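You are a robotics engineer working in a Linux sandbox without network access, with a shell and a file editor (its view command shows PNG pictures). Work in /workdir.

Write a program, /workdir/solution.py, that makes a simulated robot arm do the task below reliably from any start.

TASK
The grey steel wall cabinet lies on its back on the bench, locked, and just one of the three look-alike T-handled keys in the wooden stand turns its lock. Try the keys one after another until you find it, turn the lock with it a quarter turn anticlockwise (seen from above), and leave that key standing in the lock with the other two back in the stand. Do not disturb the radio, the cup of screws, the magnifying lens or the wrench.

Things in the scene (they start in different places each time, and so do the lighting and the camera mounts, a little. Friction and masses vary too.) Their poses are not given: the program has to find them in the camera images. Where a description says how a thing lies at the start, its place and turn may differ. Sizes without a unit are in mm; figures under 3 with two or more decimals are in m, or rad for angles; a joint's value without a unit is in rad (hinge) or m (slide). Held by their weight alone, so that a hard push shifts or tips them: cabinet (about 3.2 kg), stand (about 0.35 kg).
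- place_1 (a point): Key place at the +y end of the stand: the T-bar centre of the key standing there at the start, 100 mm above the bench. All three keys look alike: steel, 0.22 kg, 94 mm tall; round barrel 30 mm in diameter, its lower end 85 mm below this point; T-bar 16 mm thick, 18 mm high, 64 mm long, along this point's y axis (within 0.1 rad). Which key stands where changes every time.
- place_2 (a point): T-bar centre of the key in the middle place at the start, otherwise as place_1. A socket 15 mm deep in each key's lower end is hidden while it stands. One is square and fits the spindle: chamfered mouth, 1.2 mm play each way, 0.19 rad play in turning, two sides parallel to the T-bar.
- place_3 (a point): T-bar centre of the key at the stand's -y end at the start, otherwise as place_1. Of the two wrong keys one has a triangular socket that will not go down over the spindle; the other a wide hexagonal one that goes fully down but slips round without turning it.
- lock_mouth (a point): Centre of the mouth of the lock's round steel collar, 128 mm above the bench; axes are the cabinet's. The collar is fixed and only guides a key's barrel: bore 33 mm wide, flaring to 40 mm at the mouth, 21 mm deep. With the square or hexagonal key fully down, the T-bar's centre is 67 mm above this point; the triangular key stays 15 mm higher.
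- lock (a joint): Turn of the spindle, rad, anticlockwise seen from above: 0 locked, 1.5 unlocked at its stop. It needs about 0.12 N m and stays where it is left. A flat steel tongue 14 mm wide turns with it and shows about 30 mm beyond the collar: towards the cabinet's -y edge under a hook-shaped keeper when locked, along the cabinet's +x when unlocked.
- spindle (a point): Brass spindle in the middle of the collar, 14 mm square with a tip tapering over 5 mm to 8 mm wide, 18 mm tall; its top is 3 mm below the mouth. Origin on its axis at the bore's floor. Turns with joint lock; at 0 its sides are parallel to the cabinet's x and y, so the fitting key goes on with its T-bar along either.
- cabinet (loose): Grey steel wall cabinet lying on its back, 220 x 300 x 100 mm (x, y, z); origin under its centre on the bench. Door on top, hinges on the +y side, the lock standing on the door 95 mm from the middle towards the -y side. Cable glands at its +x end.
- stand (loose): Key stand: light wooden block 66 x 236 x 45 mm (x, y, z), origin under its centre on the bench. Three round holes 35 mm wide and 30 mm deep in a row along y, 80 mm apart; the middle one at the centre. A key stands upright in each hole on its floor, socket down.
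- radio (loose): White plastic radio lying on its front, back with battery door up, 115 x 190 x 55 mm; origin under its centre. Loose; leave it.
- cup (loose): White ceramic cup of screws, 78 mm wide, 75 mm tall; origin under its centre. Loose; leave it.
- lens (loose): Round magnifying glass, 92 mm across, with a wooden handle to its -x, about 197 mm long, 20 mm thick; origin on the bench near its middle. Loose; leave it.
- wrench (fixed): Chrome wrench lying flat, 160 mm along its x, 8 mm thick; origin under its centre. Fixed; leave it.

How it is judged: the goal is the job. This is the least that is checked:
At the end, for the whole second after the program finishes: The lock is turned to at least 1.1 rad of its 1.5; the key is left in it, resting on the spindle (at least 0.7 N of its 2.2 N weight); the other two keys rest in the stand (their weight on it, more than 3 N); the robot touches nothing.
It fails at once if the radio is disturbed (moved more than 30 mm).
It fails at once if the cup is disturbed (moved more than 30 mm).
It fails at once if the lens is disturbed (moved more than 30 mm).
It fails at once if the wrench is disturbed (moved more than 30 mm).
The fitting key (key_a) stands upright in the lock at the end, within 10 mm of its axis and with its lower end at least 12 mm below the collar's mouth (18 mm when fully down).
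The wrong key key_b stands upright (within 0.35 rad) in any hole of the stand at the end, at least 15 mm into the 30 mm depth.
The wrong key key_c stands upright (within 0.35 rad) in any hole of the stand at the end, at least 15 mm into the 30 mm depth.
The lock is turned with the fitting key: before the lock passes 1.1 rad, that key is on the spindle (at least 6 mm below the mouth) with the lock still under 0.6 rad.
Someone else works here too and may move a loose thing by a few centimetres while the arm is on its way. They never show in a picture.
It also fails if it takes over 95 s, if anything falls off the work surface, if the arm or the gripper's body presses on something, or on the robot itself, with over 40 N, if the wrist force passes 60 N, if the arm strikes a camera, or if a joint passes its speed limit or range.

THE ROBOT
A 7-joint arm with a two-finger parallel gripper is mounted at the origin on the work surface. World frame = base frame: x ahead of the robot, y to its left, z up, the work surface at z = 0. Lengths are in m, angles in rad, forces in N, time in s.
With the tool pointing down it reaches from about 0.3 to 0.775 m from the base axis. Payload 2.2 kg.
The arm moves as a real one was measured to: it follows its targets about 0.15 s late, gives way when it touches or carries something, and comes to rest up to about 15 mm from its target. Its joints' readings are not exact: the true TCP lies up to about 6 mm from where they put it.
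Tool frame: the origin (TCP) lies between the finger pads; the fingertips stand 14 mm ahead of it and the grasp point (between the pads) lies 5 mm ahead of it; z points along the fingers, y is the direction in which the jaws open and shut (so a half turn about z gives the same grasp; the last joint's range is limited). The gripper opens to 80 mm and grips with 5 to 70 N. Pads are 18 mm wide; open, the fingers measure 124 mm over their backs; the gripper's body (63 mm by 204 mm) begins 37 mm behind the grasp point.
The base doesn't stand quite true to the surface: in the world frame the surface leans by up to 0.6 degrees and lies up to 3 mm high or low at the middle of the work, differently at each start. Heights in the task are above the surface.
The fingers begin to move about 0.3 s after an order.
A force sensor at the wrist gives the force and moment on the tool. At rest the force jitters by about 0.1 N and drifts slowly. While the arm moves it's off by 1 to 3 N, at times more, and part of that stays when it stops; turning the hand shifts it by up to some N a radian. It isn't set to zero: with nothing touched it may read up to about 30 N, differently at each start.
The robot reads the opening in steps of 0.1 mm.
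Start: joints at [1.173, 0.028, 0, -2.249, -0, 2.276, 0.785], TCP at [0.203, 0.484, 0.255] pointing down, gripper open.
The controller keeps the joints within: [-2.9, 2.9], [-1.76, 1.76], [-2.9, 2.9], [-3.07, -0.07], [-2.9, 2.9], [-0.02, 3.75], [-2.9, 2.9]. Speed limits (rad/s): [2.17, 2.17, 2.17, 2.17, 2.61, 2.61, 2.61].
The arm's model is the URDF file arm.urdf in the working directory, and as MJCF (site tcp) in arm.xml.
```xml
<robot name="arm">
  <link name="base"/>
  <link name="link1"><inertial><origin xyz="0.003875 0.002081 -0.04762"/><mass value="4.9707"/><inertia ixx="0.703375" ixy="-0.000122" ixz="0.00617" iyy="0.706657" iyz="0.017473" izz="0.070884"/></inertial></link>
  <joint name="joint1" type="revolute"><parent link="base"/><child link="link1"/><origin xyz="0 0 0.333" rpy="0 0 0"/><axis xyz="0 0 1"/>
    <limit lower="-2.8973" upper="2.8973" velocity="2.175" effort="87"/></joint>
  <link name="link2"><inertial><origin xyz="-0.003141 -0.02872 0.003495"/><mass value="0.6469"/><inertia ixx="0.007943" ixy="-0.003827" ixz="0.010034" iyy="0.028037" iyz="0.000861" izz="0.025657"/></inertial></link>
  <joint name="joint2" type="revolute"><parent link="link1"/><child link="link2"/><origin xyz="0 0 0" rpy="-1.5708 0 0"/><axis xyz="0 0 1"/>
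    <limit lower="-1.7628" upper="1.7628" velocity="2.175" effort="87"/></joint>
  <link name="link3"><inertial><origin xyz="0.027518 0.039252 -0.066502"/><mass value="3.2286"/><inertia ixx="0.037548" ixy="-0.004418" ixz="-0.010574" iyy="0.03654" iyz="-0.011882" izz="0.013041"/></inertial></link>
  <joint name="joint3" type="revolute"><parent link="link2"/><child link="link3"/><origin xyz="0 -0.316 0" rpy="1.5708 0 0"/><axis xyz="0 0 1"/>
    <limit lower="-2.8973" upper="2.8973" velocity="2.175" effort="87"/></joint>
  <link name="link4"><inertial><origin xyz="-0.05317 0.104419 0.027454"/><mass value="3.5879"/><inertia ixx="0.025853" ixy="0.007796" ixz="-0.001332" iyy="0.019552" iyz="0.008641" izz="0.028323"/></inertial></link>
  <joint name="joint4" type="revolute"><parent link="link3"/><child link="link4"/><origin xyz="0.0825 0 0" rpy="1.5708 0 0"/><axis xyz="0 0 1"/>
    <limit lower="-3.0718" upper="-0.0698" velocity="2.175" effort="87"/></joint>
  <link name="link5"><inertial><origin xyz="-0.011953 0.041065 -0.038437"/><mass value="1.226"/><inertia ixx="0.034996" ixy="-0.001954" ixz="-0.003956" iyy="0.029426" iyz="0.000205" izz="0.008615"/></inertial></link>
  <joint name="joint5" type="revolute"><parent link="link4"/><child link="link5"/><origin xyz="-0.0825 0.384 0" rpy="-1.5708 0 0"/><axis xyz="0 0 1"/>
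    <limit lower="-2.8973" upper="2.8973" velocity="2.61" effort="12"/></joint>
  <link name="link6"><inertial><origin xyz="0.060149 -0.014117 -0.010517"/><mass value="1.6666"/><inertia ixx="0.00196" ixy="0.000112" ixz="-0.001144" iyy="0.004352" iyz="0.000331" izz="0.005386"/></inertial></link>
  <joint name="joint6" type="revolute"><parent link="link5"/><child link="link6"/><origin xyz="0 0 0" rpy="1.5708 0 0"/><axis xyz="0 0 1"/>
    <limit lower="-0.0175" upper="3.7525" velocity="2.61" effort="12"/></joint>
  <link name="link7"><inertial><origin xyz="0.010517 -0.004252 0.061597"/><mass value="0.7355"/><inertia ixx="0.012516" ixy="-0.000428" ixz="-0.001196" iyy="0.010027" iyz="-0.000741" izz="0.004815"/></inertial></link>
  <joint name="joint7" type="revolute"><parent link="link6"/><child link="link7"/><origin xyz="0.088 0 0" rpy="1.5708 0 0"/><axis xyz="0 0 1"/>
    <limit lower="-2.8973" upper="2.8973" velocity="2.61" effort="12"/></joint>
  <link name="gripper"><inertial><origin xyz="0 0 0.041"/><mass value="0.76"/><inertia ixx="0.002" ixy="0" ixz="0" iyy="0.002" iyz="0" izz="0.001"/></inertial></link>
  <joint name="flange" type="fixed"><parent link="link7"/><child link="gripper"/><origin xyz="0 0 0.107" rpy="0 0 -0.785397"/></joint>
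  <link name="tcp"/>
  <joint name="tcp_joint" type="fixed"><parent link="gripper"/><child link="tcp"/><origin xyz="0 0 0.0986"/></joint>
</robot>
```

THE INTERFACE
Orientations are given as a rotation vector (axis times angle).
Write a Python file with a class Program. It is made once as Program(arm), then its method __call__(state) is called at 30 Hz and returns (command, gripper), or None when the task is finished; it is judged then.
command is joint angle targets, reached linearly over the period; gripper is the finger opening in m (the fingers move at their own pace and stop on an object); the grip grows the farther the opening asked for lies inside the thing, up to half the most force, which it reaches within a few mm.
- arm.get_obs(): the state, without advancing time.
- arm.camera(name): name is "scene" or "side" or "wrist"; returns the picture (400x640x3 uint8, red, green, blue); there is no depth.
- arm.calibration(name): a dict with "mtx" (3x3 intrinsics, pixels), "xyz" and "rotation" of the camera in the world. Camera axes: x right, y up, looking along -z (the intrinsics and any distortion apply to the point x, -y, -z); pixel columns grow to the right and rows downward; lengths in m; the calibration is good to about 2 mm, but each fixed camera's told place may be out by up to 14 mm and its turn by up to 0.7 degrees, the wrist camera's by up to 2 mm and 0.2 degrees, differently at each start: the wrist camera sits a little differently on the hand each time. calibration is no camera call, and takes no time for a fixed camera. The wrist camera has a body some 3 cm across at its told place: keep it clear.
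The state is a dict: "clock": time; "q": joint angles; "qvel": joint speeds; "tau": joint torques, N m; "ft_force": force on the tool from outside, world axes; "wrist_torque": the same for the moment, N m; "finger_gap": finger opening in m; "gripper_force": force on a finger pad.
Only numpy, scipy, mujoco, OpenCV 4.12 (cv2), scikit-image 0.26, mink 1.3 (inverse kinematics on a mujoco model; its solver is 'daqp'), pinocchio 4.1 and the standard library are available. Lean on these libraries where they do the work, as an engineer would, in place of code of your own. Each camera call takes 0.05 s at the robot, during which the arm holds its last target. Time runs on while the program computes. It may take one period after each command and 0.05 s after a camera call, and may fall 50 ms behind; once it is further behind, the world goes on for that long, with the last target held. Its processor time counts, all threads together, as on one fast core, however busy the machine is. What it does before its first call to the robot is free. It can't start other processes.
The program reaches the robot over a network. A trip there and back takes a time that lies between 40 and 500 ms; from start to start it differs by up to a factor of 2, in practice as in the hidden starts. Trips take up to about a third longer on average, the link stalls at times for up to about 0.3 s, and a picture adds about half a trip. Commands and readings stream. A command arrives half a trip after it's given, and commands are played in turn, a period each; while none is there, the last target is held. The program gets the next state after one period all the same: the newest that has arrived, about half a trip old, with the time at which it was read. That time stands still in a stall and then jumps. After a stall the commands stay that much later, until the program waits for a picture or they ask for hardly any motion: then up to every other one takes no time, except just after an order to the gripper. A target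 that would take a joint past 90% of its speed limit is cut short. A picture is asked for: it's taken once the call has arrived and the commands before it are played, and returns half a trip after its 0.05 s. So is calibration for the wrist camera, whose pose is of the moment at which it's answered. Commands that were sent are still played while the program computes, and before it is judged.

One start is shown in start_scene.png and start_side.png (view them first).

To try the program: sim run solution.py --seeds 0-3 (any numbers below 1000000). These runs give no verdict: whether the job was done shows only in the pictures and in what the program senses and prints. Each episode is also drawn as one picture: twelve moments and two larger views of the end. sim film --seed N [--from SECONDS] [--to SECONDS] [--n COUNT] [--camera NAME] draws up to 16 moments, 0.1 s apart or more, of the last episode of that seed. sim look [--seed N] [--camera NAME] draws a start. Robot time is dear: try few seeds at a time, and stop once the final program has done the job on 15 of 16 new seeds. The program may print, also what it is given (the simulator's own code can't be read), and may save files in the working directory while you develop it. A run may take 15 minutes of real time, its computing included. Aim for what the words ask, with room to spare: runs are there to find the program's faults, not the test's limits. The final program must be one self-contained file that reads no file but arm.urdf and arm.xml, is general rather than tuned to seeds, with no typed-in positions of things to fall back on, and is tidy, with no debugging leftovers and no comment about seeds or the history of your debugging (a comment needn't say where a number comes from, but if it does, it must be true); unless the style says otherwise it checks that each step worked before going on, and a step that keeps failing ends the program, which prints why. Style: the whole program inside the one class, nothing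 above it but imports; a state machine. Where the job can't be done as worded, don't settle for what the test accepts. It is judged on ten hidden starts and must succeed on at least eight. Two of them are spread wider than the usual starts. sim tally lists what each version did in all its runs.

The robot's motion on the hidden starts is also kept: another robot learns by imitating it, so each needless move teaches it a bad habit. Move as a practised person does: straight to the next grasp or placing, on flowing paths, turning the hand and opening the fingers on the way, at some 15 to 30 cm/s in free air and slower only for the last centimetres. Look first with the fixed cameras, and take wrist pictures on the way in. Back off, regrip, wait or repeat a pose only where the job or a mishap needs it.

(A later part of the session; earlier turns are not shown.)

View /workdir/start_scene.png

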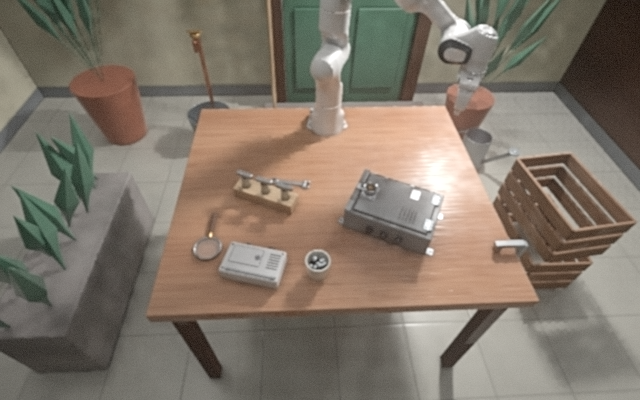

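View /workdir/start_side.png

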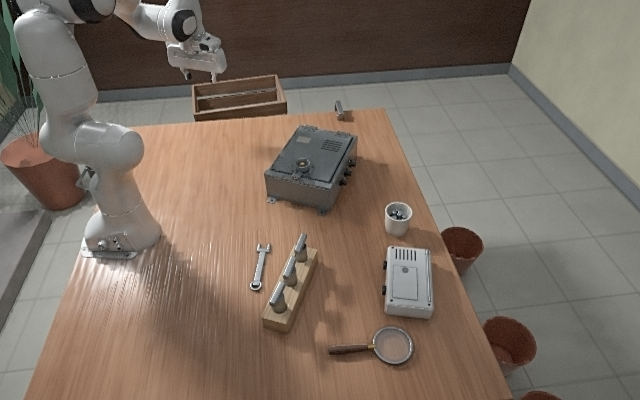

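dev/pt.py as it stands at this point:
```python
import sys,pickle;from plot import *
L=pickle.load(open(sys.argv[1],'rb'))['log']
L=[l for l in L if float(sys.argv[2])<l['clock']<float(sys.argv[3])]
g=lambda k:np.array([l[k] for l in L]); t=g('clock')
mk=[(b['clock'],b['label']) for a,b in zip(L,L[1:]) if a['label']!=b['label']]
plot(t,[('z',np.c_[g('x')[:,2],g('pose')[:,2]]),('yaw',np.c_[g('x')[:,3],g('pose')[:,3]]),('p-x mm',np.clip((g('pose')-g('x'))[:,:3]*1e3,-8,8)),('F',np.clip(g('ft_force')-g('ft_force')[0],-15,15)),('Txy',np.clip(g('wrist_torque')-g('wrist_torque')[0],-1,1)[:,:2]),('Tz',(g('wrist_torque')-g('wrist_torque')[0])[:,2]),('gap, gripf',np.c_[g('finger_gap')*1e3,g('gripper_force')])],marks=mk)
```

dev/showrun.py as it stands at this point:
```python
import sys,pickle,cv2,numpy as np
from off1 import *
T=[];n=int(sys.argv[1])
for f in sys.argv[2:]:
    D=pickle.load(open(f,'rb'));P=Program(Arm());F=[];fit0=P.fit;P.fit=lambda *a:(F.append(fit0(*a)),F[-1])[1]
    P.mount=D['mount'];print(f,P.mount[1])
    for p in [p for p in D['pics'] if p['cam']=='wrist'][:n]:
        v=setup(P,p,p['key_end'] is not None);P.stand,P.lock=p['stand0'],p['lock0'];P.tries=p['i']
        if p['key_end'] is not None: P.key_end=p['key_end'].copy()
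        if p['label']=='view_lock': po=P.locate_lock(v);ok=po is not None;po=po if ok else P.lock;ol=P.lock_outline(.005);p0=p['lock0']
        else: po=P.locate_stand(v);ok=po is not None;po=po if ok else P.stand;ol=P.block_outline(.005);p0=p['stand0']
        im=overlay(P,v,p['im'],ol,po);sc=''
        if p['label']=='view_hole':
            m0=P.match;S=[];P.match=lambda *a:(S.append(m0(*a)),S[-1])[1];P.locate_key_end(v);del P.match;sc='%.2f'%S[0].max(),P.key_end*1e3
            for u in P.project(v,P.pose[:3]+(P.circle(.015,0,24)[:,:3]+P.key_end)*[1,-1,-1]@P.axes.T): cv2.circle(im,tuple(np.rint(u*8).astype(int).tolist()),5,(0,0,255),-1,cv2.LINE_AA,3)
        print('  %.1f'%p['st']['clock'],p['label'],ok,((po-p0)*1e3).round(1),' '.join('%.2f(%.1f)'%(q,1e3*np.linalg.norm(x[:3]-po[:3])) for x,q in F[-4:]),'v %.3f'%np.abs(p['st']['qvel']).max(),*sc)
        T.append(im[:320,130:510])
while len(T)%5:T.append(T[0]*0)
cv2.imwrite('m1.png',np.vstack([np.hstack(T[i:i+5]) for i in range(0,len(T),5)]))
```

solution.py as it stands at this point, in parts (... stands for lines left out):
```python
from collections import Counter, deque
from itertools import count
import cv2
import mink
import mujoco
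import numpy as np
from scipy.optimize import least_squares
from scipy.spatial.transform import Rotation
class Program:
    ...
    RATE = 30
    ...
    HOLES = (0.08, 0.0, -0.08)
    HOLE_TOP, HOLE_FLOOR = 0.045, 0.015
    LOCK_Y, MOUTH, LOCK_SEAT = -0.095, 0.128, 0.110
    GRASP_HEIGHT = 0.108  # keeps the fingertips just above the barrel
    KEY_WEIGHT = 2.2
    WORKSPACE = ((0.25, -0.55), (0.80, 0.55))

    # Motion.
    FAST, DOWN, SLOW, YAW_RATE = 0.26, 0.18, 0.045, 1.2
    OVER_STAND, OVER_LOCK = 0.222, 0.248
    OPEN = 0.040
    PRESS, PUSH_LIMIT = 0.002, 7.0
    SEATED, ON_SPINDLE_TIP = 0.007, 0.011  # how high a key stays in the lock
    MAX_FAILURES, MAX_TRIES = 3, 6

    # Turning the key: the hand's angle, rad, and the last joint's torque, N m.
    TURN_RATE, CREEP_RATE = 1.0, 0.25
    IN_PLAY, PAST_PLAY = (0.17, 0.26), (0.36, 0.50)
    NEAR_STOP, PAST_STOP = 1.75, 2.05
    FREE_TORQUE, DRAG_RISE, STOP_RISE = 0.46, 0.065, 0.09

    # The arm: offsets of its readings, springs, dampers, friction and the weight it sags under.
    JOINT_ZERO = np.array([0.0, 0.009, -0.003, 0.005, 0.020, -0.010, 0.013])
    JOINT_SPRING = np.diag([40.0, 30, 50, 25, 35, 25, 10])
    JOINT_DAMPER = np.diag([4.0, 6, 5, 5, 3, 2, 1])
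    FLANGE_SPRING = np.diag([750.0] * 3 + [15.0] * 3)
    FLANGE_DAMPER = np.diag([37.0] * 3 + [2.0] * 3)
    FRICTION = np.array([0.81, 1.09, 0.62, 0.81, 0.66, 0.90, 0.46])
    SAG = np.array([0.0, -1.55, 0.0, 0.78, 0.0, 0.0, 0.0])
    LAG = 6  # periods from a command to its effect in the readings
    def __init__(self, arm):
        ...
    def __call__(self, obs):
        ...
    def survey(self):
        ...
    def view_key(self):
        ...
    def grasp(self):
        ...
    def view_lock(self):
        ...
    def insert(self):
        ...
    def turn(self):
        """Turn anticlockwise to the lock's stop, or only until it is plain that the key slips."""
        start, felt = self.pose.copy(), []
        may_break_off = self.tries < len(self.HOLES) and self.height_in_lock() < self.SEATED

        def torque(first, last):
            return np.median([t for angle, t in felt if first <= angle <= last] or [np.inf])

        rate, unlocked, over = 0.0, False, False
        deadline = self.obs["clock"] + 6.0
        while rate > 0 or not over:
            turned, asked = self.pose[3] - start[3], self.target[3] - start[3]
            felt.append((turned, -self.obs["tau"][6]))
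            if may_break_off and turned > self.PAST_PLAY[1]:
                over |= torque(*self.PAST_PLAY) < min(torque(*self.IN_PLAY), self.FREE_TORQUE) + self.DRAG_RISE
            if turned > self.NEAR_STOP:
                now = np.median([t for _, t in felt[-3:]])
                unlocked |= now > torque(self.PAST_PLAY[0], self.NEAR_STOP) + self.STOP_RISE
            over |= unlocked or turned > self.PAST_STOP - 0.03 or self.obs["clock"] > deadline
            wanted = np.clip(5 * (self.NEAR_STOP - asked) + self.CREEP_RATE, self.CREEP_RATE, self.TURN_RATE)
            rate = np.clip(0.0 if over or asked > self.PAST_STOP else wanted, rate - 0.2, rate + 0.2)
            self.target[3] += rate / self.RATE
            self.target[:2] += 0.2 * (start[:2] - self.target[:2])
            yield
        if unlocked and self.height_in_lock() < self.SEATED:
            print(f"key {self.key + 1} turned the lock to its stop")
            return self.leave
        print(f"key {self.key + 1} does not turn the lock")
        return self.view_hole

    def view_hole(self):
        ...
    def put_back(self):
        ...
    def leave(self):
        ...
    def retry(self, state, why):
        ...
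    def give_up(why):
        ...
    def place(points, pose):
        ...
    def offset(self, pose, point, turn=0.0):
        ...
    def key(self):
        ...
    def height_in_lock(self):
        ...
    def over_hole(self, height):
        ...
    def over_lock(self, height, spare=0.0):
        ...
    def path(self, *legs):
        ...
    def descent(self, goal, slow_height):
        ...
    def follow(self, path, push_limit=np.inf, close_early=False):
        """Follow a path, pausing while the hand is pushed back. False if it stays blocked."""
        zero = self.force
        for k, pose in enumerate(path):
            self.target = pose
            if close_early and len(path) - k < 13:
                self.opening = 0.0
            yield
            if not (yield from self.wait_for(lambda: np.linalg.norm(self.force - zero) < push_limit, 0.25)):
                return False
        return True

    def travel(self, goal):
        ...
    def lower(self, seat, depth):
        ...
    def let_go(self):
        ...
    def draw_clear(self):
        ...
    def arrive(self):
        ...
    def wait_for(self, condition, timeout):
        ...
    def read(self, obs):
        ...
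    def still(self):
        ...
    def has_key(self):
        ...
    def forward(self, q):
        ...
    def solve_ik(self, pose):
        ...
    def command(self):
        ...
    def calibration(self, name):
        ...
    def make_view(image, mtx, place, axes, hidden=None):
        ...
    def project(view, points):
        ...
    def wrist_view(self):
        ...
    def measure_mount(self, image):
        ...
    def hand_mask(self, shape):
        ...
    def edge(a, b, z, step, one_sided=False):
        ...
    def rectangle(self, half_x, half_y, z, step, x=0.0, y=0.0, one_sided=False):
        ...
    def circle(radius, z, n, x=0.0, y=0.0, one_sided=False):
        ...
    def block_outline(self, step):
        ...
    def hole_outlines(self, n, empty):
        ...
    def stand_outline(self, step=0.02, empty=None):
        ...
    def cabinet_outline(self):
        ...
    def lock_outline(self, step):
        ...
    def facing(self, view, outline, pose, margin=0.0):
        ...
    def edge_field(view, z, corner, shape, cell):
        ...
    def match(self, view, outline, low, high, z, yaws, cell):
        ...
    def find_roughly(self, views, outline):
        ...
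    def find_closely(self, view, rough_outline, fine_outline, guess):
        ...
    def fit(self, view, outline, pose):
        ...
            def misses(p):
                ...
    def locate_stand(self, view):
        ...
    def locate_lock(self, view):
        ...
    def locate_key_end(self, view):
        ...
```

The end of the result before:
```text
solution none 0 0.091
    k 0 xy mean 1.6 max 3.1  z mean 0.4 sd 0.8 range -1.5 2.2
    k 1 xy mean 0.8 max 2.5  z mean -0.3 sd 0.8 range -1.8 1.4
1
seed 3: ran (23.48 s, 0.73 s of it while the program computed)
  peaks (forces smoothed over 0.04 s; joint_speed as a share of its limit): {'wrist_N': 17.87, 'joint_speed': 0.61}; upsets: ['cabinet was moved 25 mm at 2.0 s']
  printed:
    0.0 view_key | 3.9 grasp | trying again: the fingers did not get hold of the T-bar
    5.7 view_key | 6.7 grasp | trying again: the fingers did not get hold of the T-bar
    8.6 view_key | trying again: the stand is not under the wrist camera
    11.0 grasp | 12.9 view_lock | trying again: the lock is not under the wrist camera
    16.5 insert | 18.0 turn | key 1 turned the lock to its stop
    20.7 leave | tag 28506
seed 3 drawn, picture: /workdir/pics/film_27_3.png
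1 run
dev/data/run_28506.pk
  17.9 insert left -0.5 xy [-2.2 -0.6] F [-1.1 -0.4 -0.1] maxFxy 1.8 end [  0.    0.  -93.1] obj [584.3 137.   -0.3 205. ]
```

```bash
cd /workdir; python dev/pt.py dev/data/run_28506.pk 3.5 13; cp m1.png m2.png; python dev/showrun.py 6 dev/data/run_28506.pk
```

View /workdir/m2.png

View /workdir/m1.png

```text
dev/data/run_28506.pk [ 0.0702 -0.0035 -0.078 ]
  4.1 view_key True [-6.5 -0.1 -2.  -4. ] 0.65(0.1) 0.66(0.0) 0.65(0.1) 0.65(0.1) v 0.002
  6.9 view_key True [-24.2   0.3  -0.6   0.6] 0.62(0.0) 0.62(0.0) 0.62(0.0) 0.26(6.3) v 0.003
  9.8 view_key True [-0.3 -0.3  0.3  4.9] 0.68(0.0) 0.31(3.9) 0.68(0.0) 0.68(0.0) v 0.002
  11.2 view_key True [-4.4 -0.2 -2.2  2.2] 0.66(0.0) 0.66(0.0) 0.29(3.9) 0.66(0.0) v 0.001
  15.2 view_lock True [-20.   29.6  -0.  -34.1] 0.45(3.2) 0.47(3.1) 0.60(0.4) 0.61(0.0) v 0.002
  16.7 view_lock True [ -5.1   6.9  -0.3 -35. ] 0.65(0.0) 0.53(1.6) 0.65(0.0) 0.64(0.1) v 0.001
```

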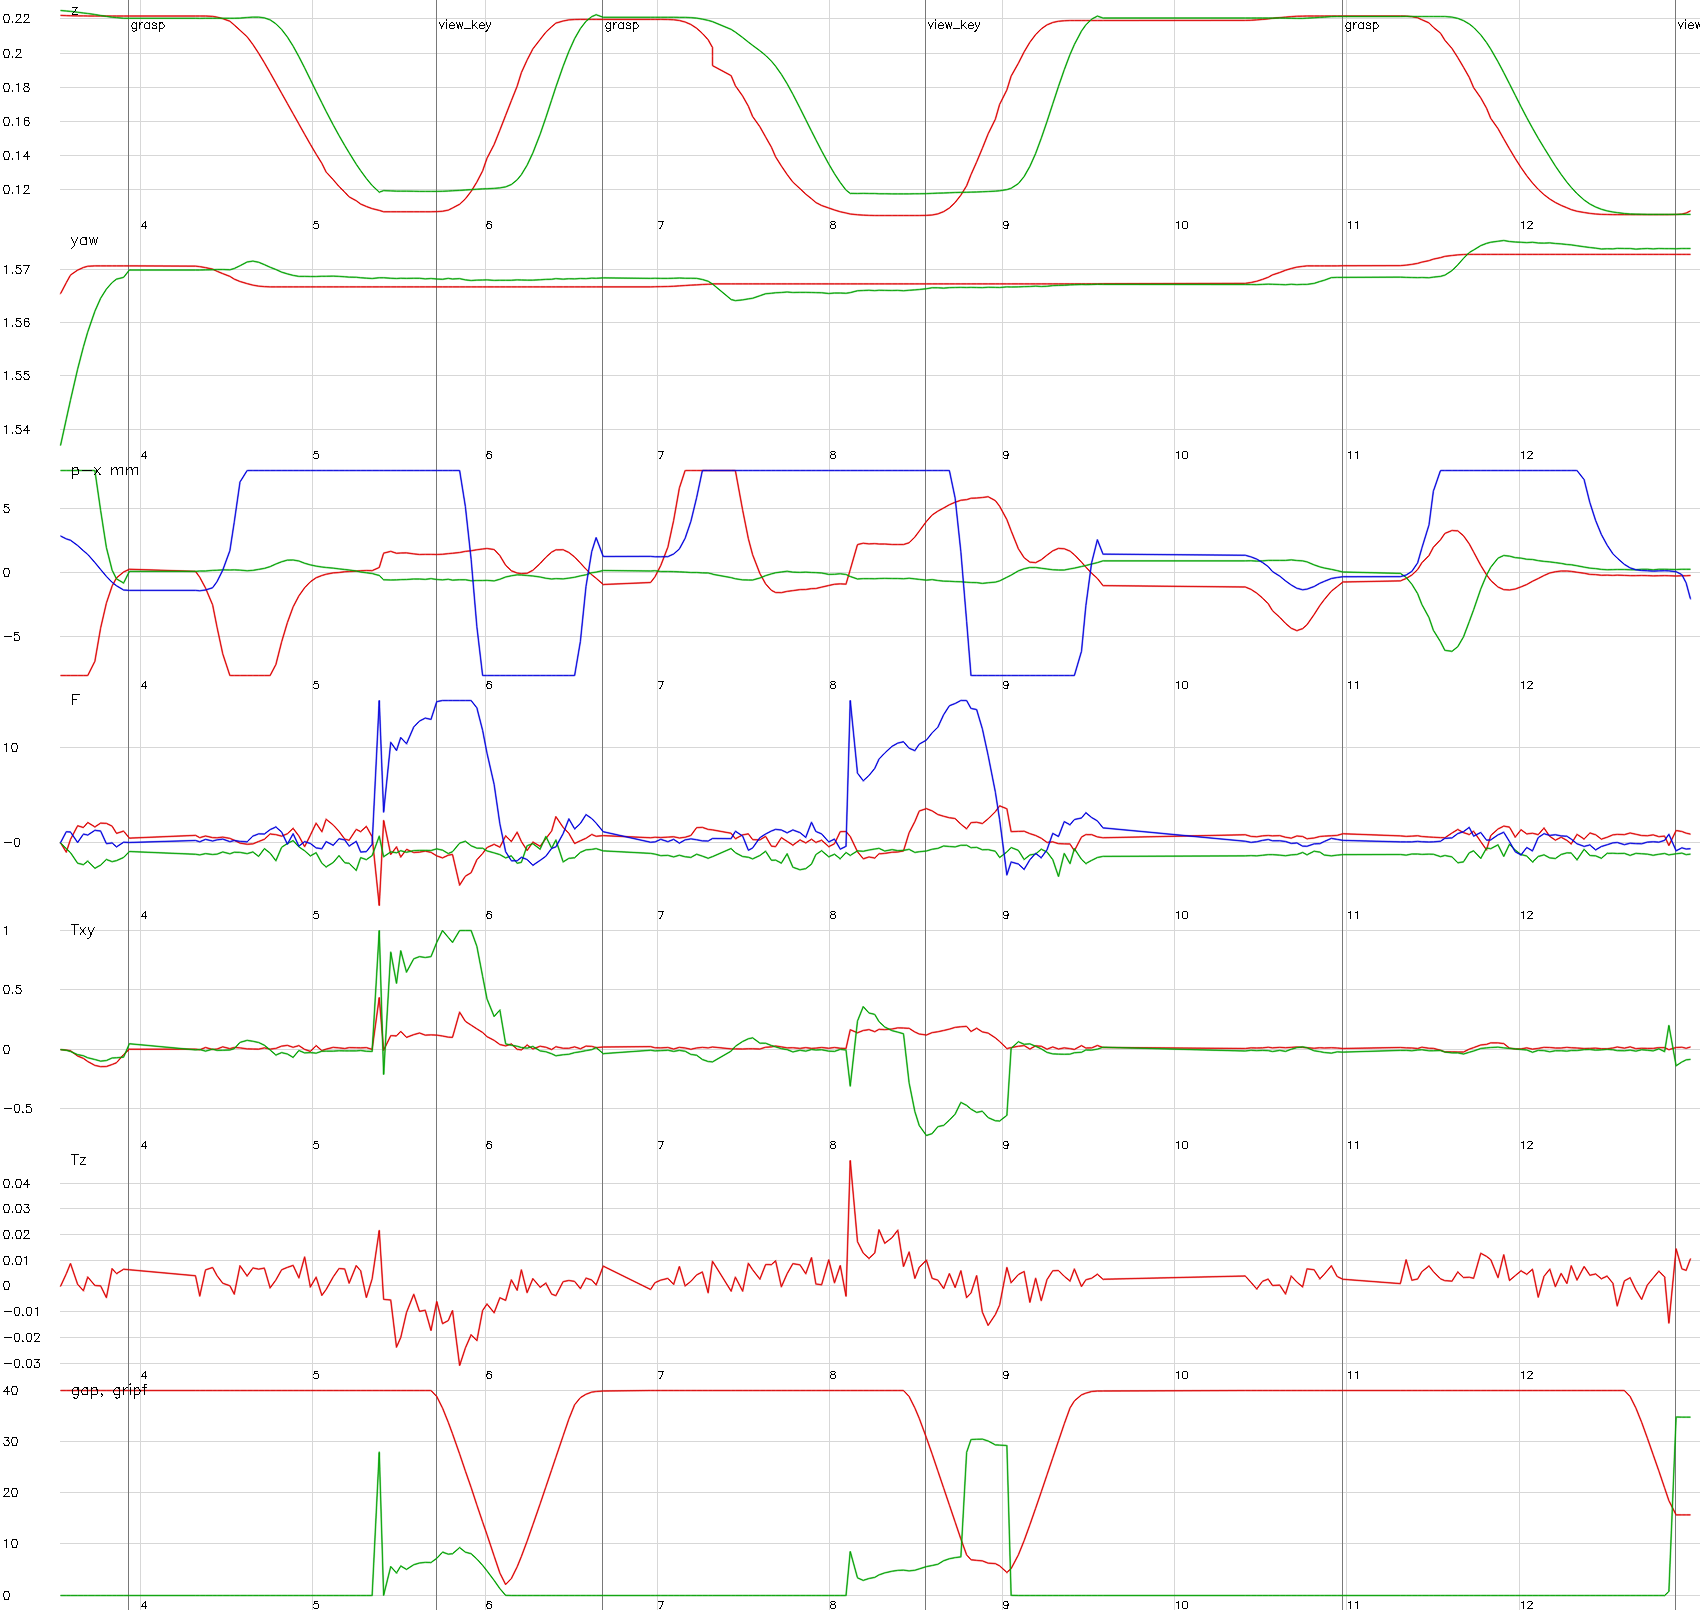

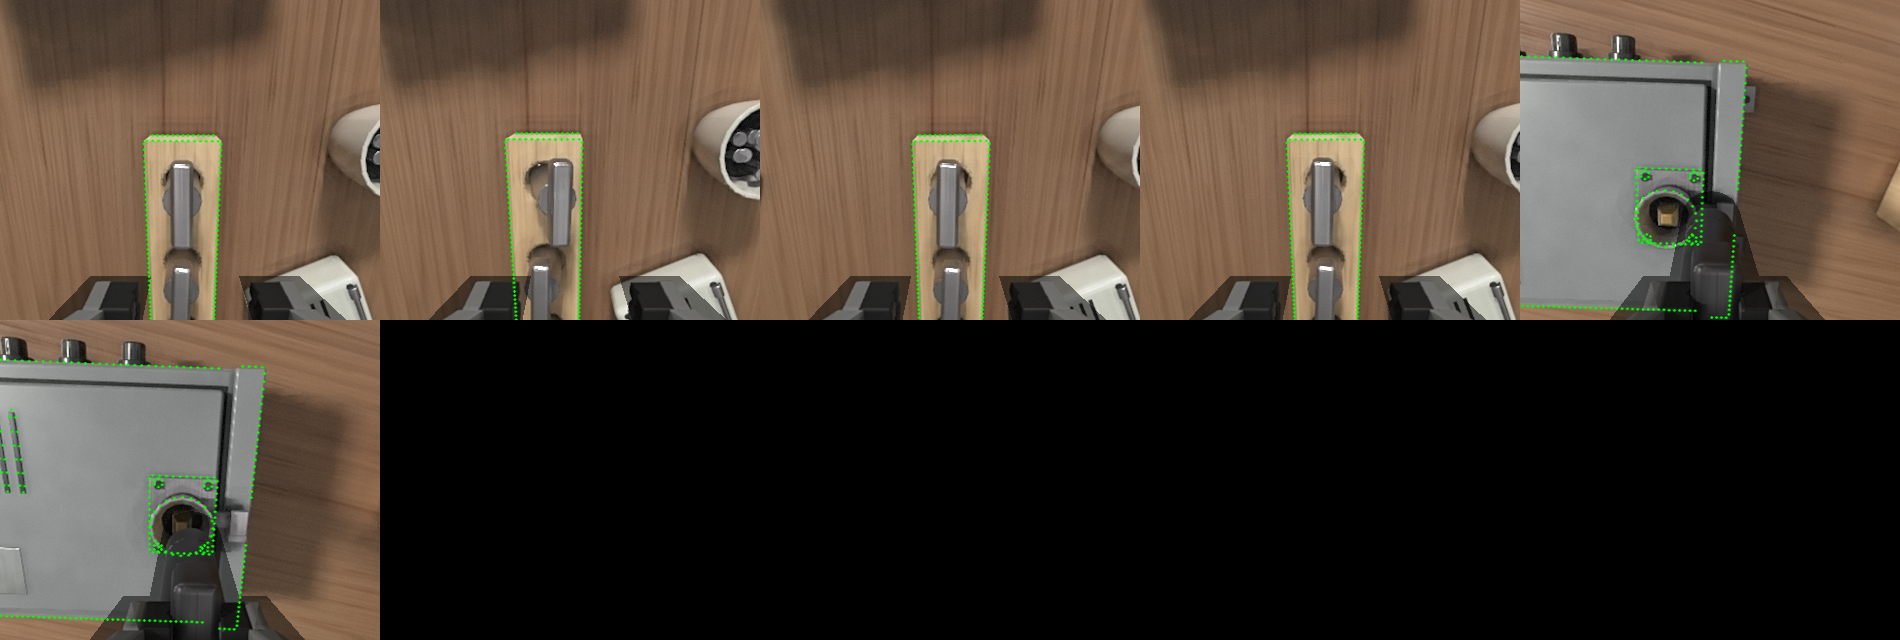

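```bash
cd /workdir; sed -i 's/    OPEN = 0.040/    OPEN = 0.058  # clears a key that leans in its hole/; s/len(path) - k < 13/len(path) - k < 16/' solution.py
cat > dev/fault_tail.py <<'E'

_Sol = Program
class Program(_Sol):
    n = Counter()
    def locate_stand(s, v):
        p = super().locate_stand(v); s.n['s'] += 1
        if s.n['s'] == 2: return s.offset(p, (0, .007, 0))
        if s.n['s'] == 4: return None
        return p
    def locate_lock(s, v):
        p = super().locate_lock(v); s.n['l'] += 1
        if s.n['l'] == 2: return s.offset(p, (0, .010, 0))
        if s.n['l'] > 2: return s.offset(p, (.003, 0, 0))
        return p
E
cat solution.py dev/fault_tail.py dev/wrap_tail.py > dev/fault.py; mv dev/data/run_* dev/old/; sim run dev/fault.py --seeds 2; python dev/turns.py dev/data/run_*
```

View /workdir/m2.png

```text
seed 2: ran (63.86 s, 1.03 s of it while the program computed)
  peaks (forces smoothed over 0.04 s; joint_speed as a share of its limit): {'wrist_N': 13.33, 'joint_speed': 0.41}
  printed:
    0.0 view_key | 3.7 grasp | 5.7 view_lock | 7.7 insert | 9.1 turn | key 1 does not turn the lock
    10.1 view_hole | 12.1 put_back | trying again: the key did not go into its hole
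    14.0 view_hole | 14.9 put_back | 17.4 grasp | 18.8 view_lock | 21.1 insert | key 2 stays 17 mm high
    22.9 view_hole | trying again: the stand is not under the wrist camera
    26.3 put_back | 28.8 grasp | 30.1 view_lock | 32.8 insert | key 3 stays 15 mm high
    34.6 view_hole | 37.2 put_back | 39.8 grasp | 41.6 view_lock | 43.5 insert | 45.0 turn | key 1 does not turn the lock
    48.3 view_hole | 51.1 put_back | 53.6 grasp | 54.8 view_lock | 57.0 insert | 58.6 turn | key 2 turned the lock to its stop
    61.2 leave | tag 94459
seed 2 drawn, picture: /workdir/pics/film_28_2.png
1 run
dev/data/run_94459.pk
  9.1 insert left -1.2 xy [0.2 0.3] F [-0.9 -1.2  6.2] maxFxy 3.0 end [  0.    0.  -93.3] obj [ 569.8   96.6   -0.3 -267. ]
  14.0 put_back left 28.7 xy [ 1.3 -1.1] F [-2.8 -1.  12.8] maxFxy 3.5 end [ -0.9   0.2 -93.3] obj [ 577.2 -213.1   -2.2 -283.4]
  16.8 put_back left -0.2 xy [ 0.2 -0.3] F [-1.1 -0.2  4.4] maxFxy 3.1 end [ -0.9   0.2 -93.3] obj [ 574.9 -219.7   -2.8 -283.6]
  22.8 insert left 16.9 xy [2.1 0.4] F [-1.6 -2.2 11.5] maxFxy 9.9 end [  0.    0.  -92.9] obj [ 572.5  107.5    0.2 -266.2]
  28.3 put_back left -0.2 xy [0.8 0.4] F [-0.2 -0.8  0.3] maxFxy 3.1 end [  0.8   0.2 -92.9] obj [ 575.2 -220.6   -2.4 -285. ]
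  34.6 insert left 14.9 xy [ 1.5 -0.1] F [-2.4 -1.9 11.4] maxFxy 3.5 end [  0.    0.  -92.6] obj [ 572.7   96.9    0.2 -265.5]
  39.1 put_back left 2.8 xy [-0.4  0.5] F [ 0.2 -0.2 -0.6] maxFxy 4.4 end [  1.5  -0.8 -92.6] obj [ 575.6 -220.5   -2.8 -285.2]
  44.9 insert left 2.8 xy [-0.5 -0.4] F [-0.6 -1.6 -0.4] maxFxy 1.7 end [  0.    0.  -91.9] obj [ 572.5   96.9   -0.1 -266.8]
  53.1 put_back left -0.7 xy [ 0.3 -0.1] F [ 0.5 -0.7  0.2] maxFxy 2.8 end [  0.8   0.2 -91.9] obj [ 575.4 -219.6   -1.9 -283. ]
  58.6 insert left 0.7 xy [-1.1  0.9] F [-4.1 -0.3  5.8] maxFxy 4.7 end [  0.    0.  -92.5] obj [ 572.6   95.3   -0.4 -266.4]
```

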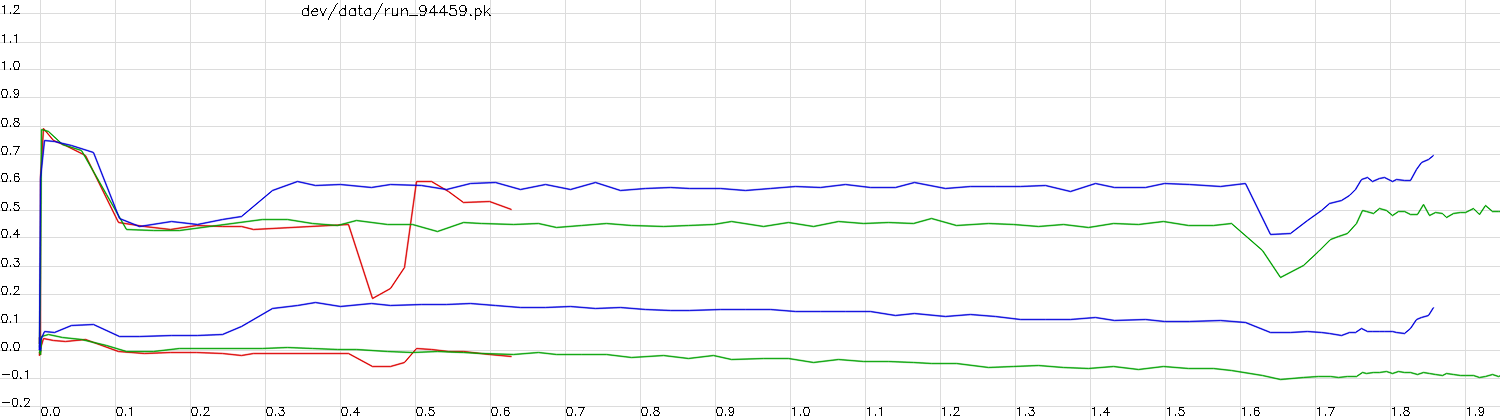

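```bash
cd /workdir; python - <<'E'
s=open('solution.py').read()
def sub(a,b):
    global s
    assert s.count(a)==1,a
    s=s.replace(a,b)
def between(a,b,new):
    global s
    i,j=s.index(a),s.index(b);s=s[:i]+new+s[j:]
sub("    IN_PLAY, PAST_PLAY = (0.17, 0.26), (0.36, 0.50)\n    NEAR_STOP, PAST_STOP = 1.75, 2.05\n","    PAST_PLAY, NEAR_STOP, PAST_STOP = 0.35, 1.75, 2.05\n")
sub("    FREE_TORQUE, DRAG_RISE, STOP_RISE = 0.46, 0.06, 0.09\n" if "0.06, 0.09" in s else "    FREE_TORQUE, DRAG_RISE, STOP_RISE = 0.46, 0.065, 0.09\n","    DRAG_TORQUE = 0.515  # the joint alone needs about 0.45, with the lock about 0.59\n    STOP_RISE = 0.09\n")
between('        start, felt = self.pose.copy(), []','            over |= unlocked or turned','''        start, clock = self.pose.copy(), self.obs["clock"]
        may_break_off = self.tries < len(self.HOLES) and self.height_in_lock() < self.SEATED
        recent, steady = deque(maxlen=3), []
        rate, unlocked, over = 0.0, False, False
        deadline = clock + 6.0
        while rate > 0 or not over:
            turned, asked = self.pose[3] - start[3], self.target[3] - start[3]
            if self.obs["clock"] > clock:
                clock = self.obs["clock"]
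                recent.append(-self.obs["tau"][6])
                # A stall of the link brakes the joint, and the torque then says nothing of the lock.
                if turned > self.PAST_PLAY and abs(self.obs["qvel"][6] + self.TURN_RATE) < 0.06:
                    steady.append(recent[-1])
            drag = np.median(steady) if len(steady) >= 5 else self.DRAG_TORQUE
            over |= may_break_off and drag < self.DRAG_TORQUE
            if turned > self.NEAR_STOP:
                unlocked |= np.median(recent) > max(drag, self.DRAG_TORQUE) + self.STOP_RISE
''')
sub('self.obs["clock"] > deadline','clock > deadline')
open('solution.py','w').write(s)
E
cat > dev/steady.py <<'E'
import sys,pickle,itertools,numpy as np
for f in sys.argv[1:]:
    L=pickle.load(open(f,'rb'))['log']
    for lab,G in itertools.groupby(L,lambda l:l['label']):
        if lab!='turn':continue
        G=list(G);S=[(l['pose'][3]-G[0]['pose'][3],-l['tau'][6]) for a,l in zip(G,G[1:]) if l['clock']>a['clock'] and l['pose'][3]-G[0]['pose'][3]>.35 and abs(l['qvel'][6]+1)<.06]
        print(f[-8:-3],len(S),'at %.2f'%S[4][0] if len(S)>4 else '',np.round([t for _,t in S[:6]],2),'end %.2f'%(G[-1]['pose'][3]-G[0]['pose'][3]),'tau %.2f'%-G[-1]['tau'][6])
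E
python dev/steady.py dev/old/run_* dev/data/run_*; sed -n 1,260p solution.py
```

```text
28506 38 at 0.50 [0.61 0.62 0.63 0.62 0.64 0.64] end 1.90 tau 0.77
46972 4  [0.45 0.46 0.46 0.32] end 0.58 tau 0.56
46972 28 at 0.51 [0.58 0.6  0.6  0.6  0.59 0.58] end 1.70 tau 0.61
46972 8 at 0.51 [0.45 0.45 0.43 0.46 0.44 0.44] end 0.60 tau 0.44
58746 37 at 0.50 [0.6  0.61 0.59 0.58 0.59 0.59] end 1.85 tau 0.73
90320 27 at 0.51 [0.58 0.59 0.6  0.6  0.6  0.59] end 1.24 tau 0.59
90320 8 at 0.48 [0.44 0.45 0.45 0.45 0.45 0.45] end 0.58 tau 0.46
90320 8 at 0.52 [0.45 0.45 0.45 0.46 0.45 0.45] end 0.62 tau 0.45
90320 7 at 0.52 [0.47 0.43 0.44 0.45 0.45 0.46] end 0.58 tau 0.46
94459 9 at 0.50 [0.45 0.45 0.46 0.44 0.45 0.44] end 0.63 tau 0.45
94459 37 at 0.48 [0.57 0.58 0.6  0.58 0.58 0.56] end 1.90 tau 0.71
94459 1  [0.45] end 0.63 tau 0.50
94459 39 at 0.50 [0.45 0.44 0.46 0.45 0.45 0.42] end 2.03 tau 0.49
94459 38 at 0.51 [0.59 0.59 0.58 0.59 0.59 0.57] end 1.86 tau 0.69
from collections import Counter, deque
from itertools import count

import cv2
import mink
import mujoco
import numpy as np
from scipy.optimize import least_squares
from scipy.spatial.transform import Rotation


class Program:
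    """Tries the keys in turn and unlocks the cabinet with the one that fits.

    A state machine. Each state is a generator that yields once per control period and
    returns the next state:

        survey -> view_key -> grasp -> view_lock -> insert -> turn -> leave
                                ^                     |        |
                                |                (stays high) (slips)
                                |                     v        v
                                +----- put_back <---- view_hole

    A pose is (x, y, z, yaw). The hand always points down; its yaw is that of its x axis,
    which lies along the T-bar of a held key. The stand's pose is of its origin, the
    lock's of the point on the bench under its axis.
    """

    RATE = 30

    # The things, m and rad.
    HOLES = (0.08, 0.0, -0.08)
    HOLE_TOP, HOLE_FLOOR = 0.045, 0.015
    LOCK_Y, MOUTH, LOCK_SEAT = -0.095, 0.128, 0.110
    GRASP_HEIGHT = 0.108  # keeps the fingertips just above the barrel
    KEY_WEIGHT = 2.2
    WORKSPACE = ((0.25, -0.55), (0.80, 0.55))

    # Motion.
    FAST, DOWN, SLOW, YAW_RATE = 0.26, 0.18, 0.045, 1.2
    OVER_STAND, OVER_LOCK = 0.222, 0.248
    OPEN = 0.058  # clears a key that leans in its hole
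    PRESS, PUSH_LIMIT = 0.002, 7.0
    SEATED, ON_SPINDLE_TIP = 0.007, 0.011  # how high a key stays in the lock
    MAX_FAILURES, MAX_TRIES = 3, 6

    # Turning the key: the hand's angle, rad, and the last joint's torque, N m.
    TURN_RATE, CREEP_RATE = 1.0, 0.25
    PAST_PLAY, NEAR_STOP, PAST_STOP = 0.35, 1.75, 2.05
    DRAG_TORQUE = 0.515  # the joint alone needs about 0.45, with the lock about 0.59
    STOP_RISE = 0.09

    # The arm: offsets of its readings, springs, dampers, friction and the weight it sags under.
    JOINT_ZERO = np.array([0.0, 0.009, -0.003, 0.005, 0.020, -0.010, 0.013])
    JOINT_SPRING = np.diag([40.0, 30, 50, 25, 35, 25, 10])
    JOINT_DAMPER = np.diag([4.0, 6, 5, 5, 3, 2, 1])
    FLANGE_SPRING = np.diag([750.0] * 3 + [15.0] * 3)
    FLANGE_DAMPER = np.diag([37.0] * 3 + [2.0] * 3)
    FRICTION = np.array([0.81, 1.09, 0.62, 0.81, 0.66, 0.90, 0.46])
    SAG = np.array([0.0, -1.55, 0.0, 0.78, 0.0, 0.0, 0.0])
    LAG = 6  # periods from a command to its effect in the readings

    def __init__(self, arm):
        cv2.setNumThreads(1)
        self.arm = arm
        self.model = mujoco.MjModel.from_xml_path("arm.xml")
        self.data = mujoco.MjData(self.model)
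        self.ik = mink.Configuration(self.model)
        self.tcp_task = mink.FrameTask("tcp", "site", 1.0, 1.0)
        self.elbow_task = mink.PostureTask(self.model, cost=[0, 0, 0.02, 0, 0, 0, 0])
        self.elbow_task.set_target(np.zeros(7))

        self.target = None           # pose the hand is to be at
        self.opening = 0.08
        self.precise = False         # whether position errors are fed back
        self.low = False             # whether the hand is down at the stand or the lock
        self.slip = np.zeros(7)      # direction in which each joint's friction is met
        self.accel = np.zeros(7)
        self.trim = np.zeros(2)      # level force that cancels lasting errors
        self.forces = deque(maxlen=3)

        self.stand = self.lock = None
        self.mount = None            # wrist camera in the tool frame
        self.tries = 0               # keys tried and put back
        self.key_end = None          # lower end of the held key, from the TCP
        self.failures = Counter()
        self.state = self.survey()

    def __call__(self, obs):
        self.read(obs)
        if self.target is None:
            self.target = self.pose.copy()
            self.ik.update(self.q)
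            self.history = deque([self.solve_ik(self.target)] * (self.LAG + 1), self.LAG + 1)
        while True:
            try:
                next(self.state)
                return self.command(), self.opening
            except StopIteration as end:
                if end.value is None:
                    return None
                self.state = end.value()

    # ------------------------------------------------------------------ states

    def survey(self):
        """Find whichever of the stand and the lock is missing, roughly, with the fixed cameras."""
        yield from self.wait_for(self.still, 1.0)
        if self.key_end is None:
            resume = self.view_key
        else:
            resume = self.view_lock if self.lock is None else self.view_hole
        views = [self.make_view(self.arm.camera(name), *self.calibration(name)) for name in ("scene", "side")]
        if self.stand is None:
            self.stand = self.find_roughly(views, self.stand_outline())
        if self.lock is None:
            cabinet = self.find_roughly(views, self.cabinet_outline())
            self.lock = None if cabinet is None else self.offset(cabinet, (0, self.LOCK_Y, 0))
        if self.stand is None or self.lock is None:
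            return self.retry(self.survey, "the fixed cameras do not show the stand and the cabinet")
        return resume

    def view_key(self):
        """Go above the next key and locate the stand with the wrist camera."""
        self.opening = self.OPEN
        yield from self.travel(self.over_hole(self.OVER_STAND))
        self.stand = self.locate_stand((yield from self.wrist_view()))
        if self.stand is None:
            return self.retry(self.survey, "the stand is not under the wrist camera")
        return self.grasp

    def grasp(self):
        """Bring the open fingers round the next T-bar, from above or along the row, and close."""
        goal = self.over_hole(self.GRASP_HEIGHT)
        path = self.path((goal, self.DOWN)) if self.low else self.descent(goal, 0.012)
        self.low = self.precise = True
        free = yield from self.follow(path, self.PUSH_LIMIT, close_early=True)
        self.precise = False
        if not (free and (yield from self.wait_for(self.has_key, 2.0)) and abs(self.pose[2] - goal[2]) < 0.005):
            yield from self.let_go()
            return self.retry(self.view_key, "the fingers did not get hold of the T-bar")
        self.key_end = np.array([0, 0, self.stand[2] + self.HOLE_FLOOR - self.pose[2]])
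        return self.view_lock

    def view_lock(self):
        """Carry the key above the lock and locate the lock with the wrist camera."""
        yield from self.travel(self.over_lock(self.OVER_LOCK, spare=0.08))
        view = yield from self.wrist_view()
        if not self.has_key():
            return self.give_up("the key was lost on the way to the lock")
        self.lock = self.locate_lock(view)
        if self.lock is None:
            return self.retry(self.survey, "the lock is not under the wrist camera")
        return self.insert

    def insert(self):
        """Lower the key on to the spindle. The triangular one stays 15 mm high."""
        yield from self.lower(self.over_lock(self.LOCK_SEAT - self.key_end[2]), self.MOUTH - self.LOCK_SEAT)
        if self.height_in_lock() < self.ON_SPINDLE_TIP:
            return self.turn
        print(f"key {self.key + 1} stays {1000 * self.height_in_lock():.0f} mm high")
        return self.view_hole

    def turn(self):
        """Turn anticlockwise to the lock's stop, or only until it is plain that the key slips."""
        start, clock = self.pose.copy(), self.obs["clock"]
        may_break_off = self.tries < len(self.HOLES) and self.height_in_lock() < self.SEATED
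        recent, steady = deque(maxlen=3), []
        rate, unlocked, over = 0.0, False, False
        deadline = clock + 6.0
        while rate > 0 or not over:
            turned, asked = self.pose[3] - start[3], self.target[3] - start[3]
            if self.obs["clock"] > clock:
                clock = self.obs["clock"]
                recent.append(-self.obs["tau"][6])
                # A stall of the link brakes the joint, and the torque then says nothing of the lock.
                if turned > self.PAST_PLAY and abs(self.obs["qvel"][6] + self.TURN_RATE) < 0.06:
                    steady.append(recent[-1])
            drag = np.median(steady) if len(steady) >= 5 else self.DRAG_TORQUE
            over |= may_break_off and drag < self.DRAG_TORQUE
            if turned > self.NEAR_STOP:
                unlocked |= np.median(recent) > max(drag, self.DRAG_TORQUE) + self.STOP_RISE
            over |= unlocked or turned > self.PAST_STOP - 0.03 or clock > deadline
            wanted = np.clip(5 * (self.NEAR_STOP - asked) + self.CREEP_RATE, self.CREEP_RATE, self.TURN_RATE)
            rate = np.clip(0.0 if over or asked > self.PAST_STOP else wanted, rate - 0.2, rate + 0.2)
            self.target[3] += rate / self.RATE
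            self.target[:2] += 0.2 * (start[:2] - self.target[:2])
            yield
        if unlocked and self.height_in_lock() < self.SEATED:
            print(f"key {self.key + 1} turned the lock to its stop")
            return self.leave
        print(f"key {self.key + 1} does not turn the lock")
        return self.view_hole

    def view_hole(self):
        """Carry the key back above its hole; locate the hole and the key's lower end."""
        yield from self.travel(self.over_hole(self.OVER_STAND))
        view = yield from self.wrist_view()
        if not self.has_key():
            return self.give_up("the key was lost on the way to the stand")
        self.stand = self.locate_stand(view)
        if self.stand is None:
            return self.retry(self.survey, "the stand is not under the wrist camera")
        self.locate_key_end(view)
        return self.put_back

    def put_back(self):
        """Stand the key in its hole and let go."""
        seat = self.offset(self.over_hole(self.HOLE_FLOOR), -self.key_end)
        yield from self.lower(seat, self.HOLE_TOP - self.HOLE_FLOOR)
        if self.pose[2] > seat[2] + 0.008:
            return self.retry(self.view_hole, "the key did not go into its hole")
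        if not (yield from self.let_go()):
            return self.give_up("the fingers do not open")
        self.tries += 1
        if self.tries == self.MAX_TRIES:
            yield from self.draw_clear()
            return self.give_up("no key turned the lock, each tried twice")
        return self.grasp

    def leave(self):
        """Leave the key standing in the lock."""
        if not (yield from self.let_go()):
            return self.give_up("the fingers do not open")
        yield from self.draw_clear()
        return None

    def retry(self, state, why):
        self.failures[why] += 1
        if self.failures[why] >= self.MAX_FAILURES:
            return self.give_up(why)
        print(f"trying again: {why}")
        return state

    @staticmethod
    def give_up(why):
        print(f"giving up: {why}")

    # ------------------------------------------------------------------ places

    @staticmethod
    def place(points, pose):
        """Points given in the frame of a pose, in the world."""
        c, s = np.cos(pose[3]), np.sin(pose[3])
        return np.asarray(points) @ [[c, s, 0], [-s, c, 0], [0, 0, 1]] + pose[:3]

    def offset(self, pose, point, turn=0.0):
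        return np.append(self.place(point, pose), pose[3] + turn)

    @property
    def key(self):
        """Which of the stand's places is being tried."""
        return self.tries % len(self.HOLES)

    def height_in_lock(self):
        return self.pose[2] + self.key_end[2] - self.lock[2] - self.LOCK_SEAT

    def over_hole(self, height):
        return self.offset(self.stand, (0, self.HOLES[self.key], height), np.pi / 2)
```

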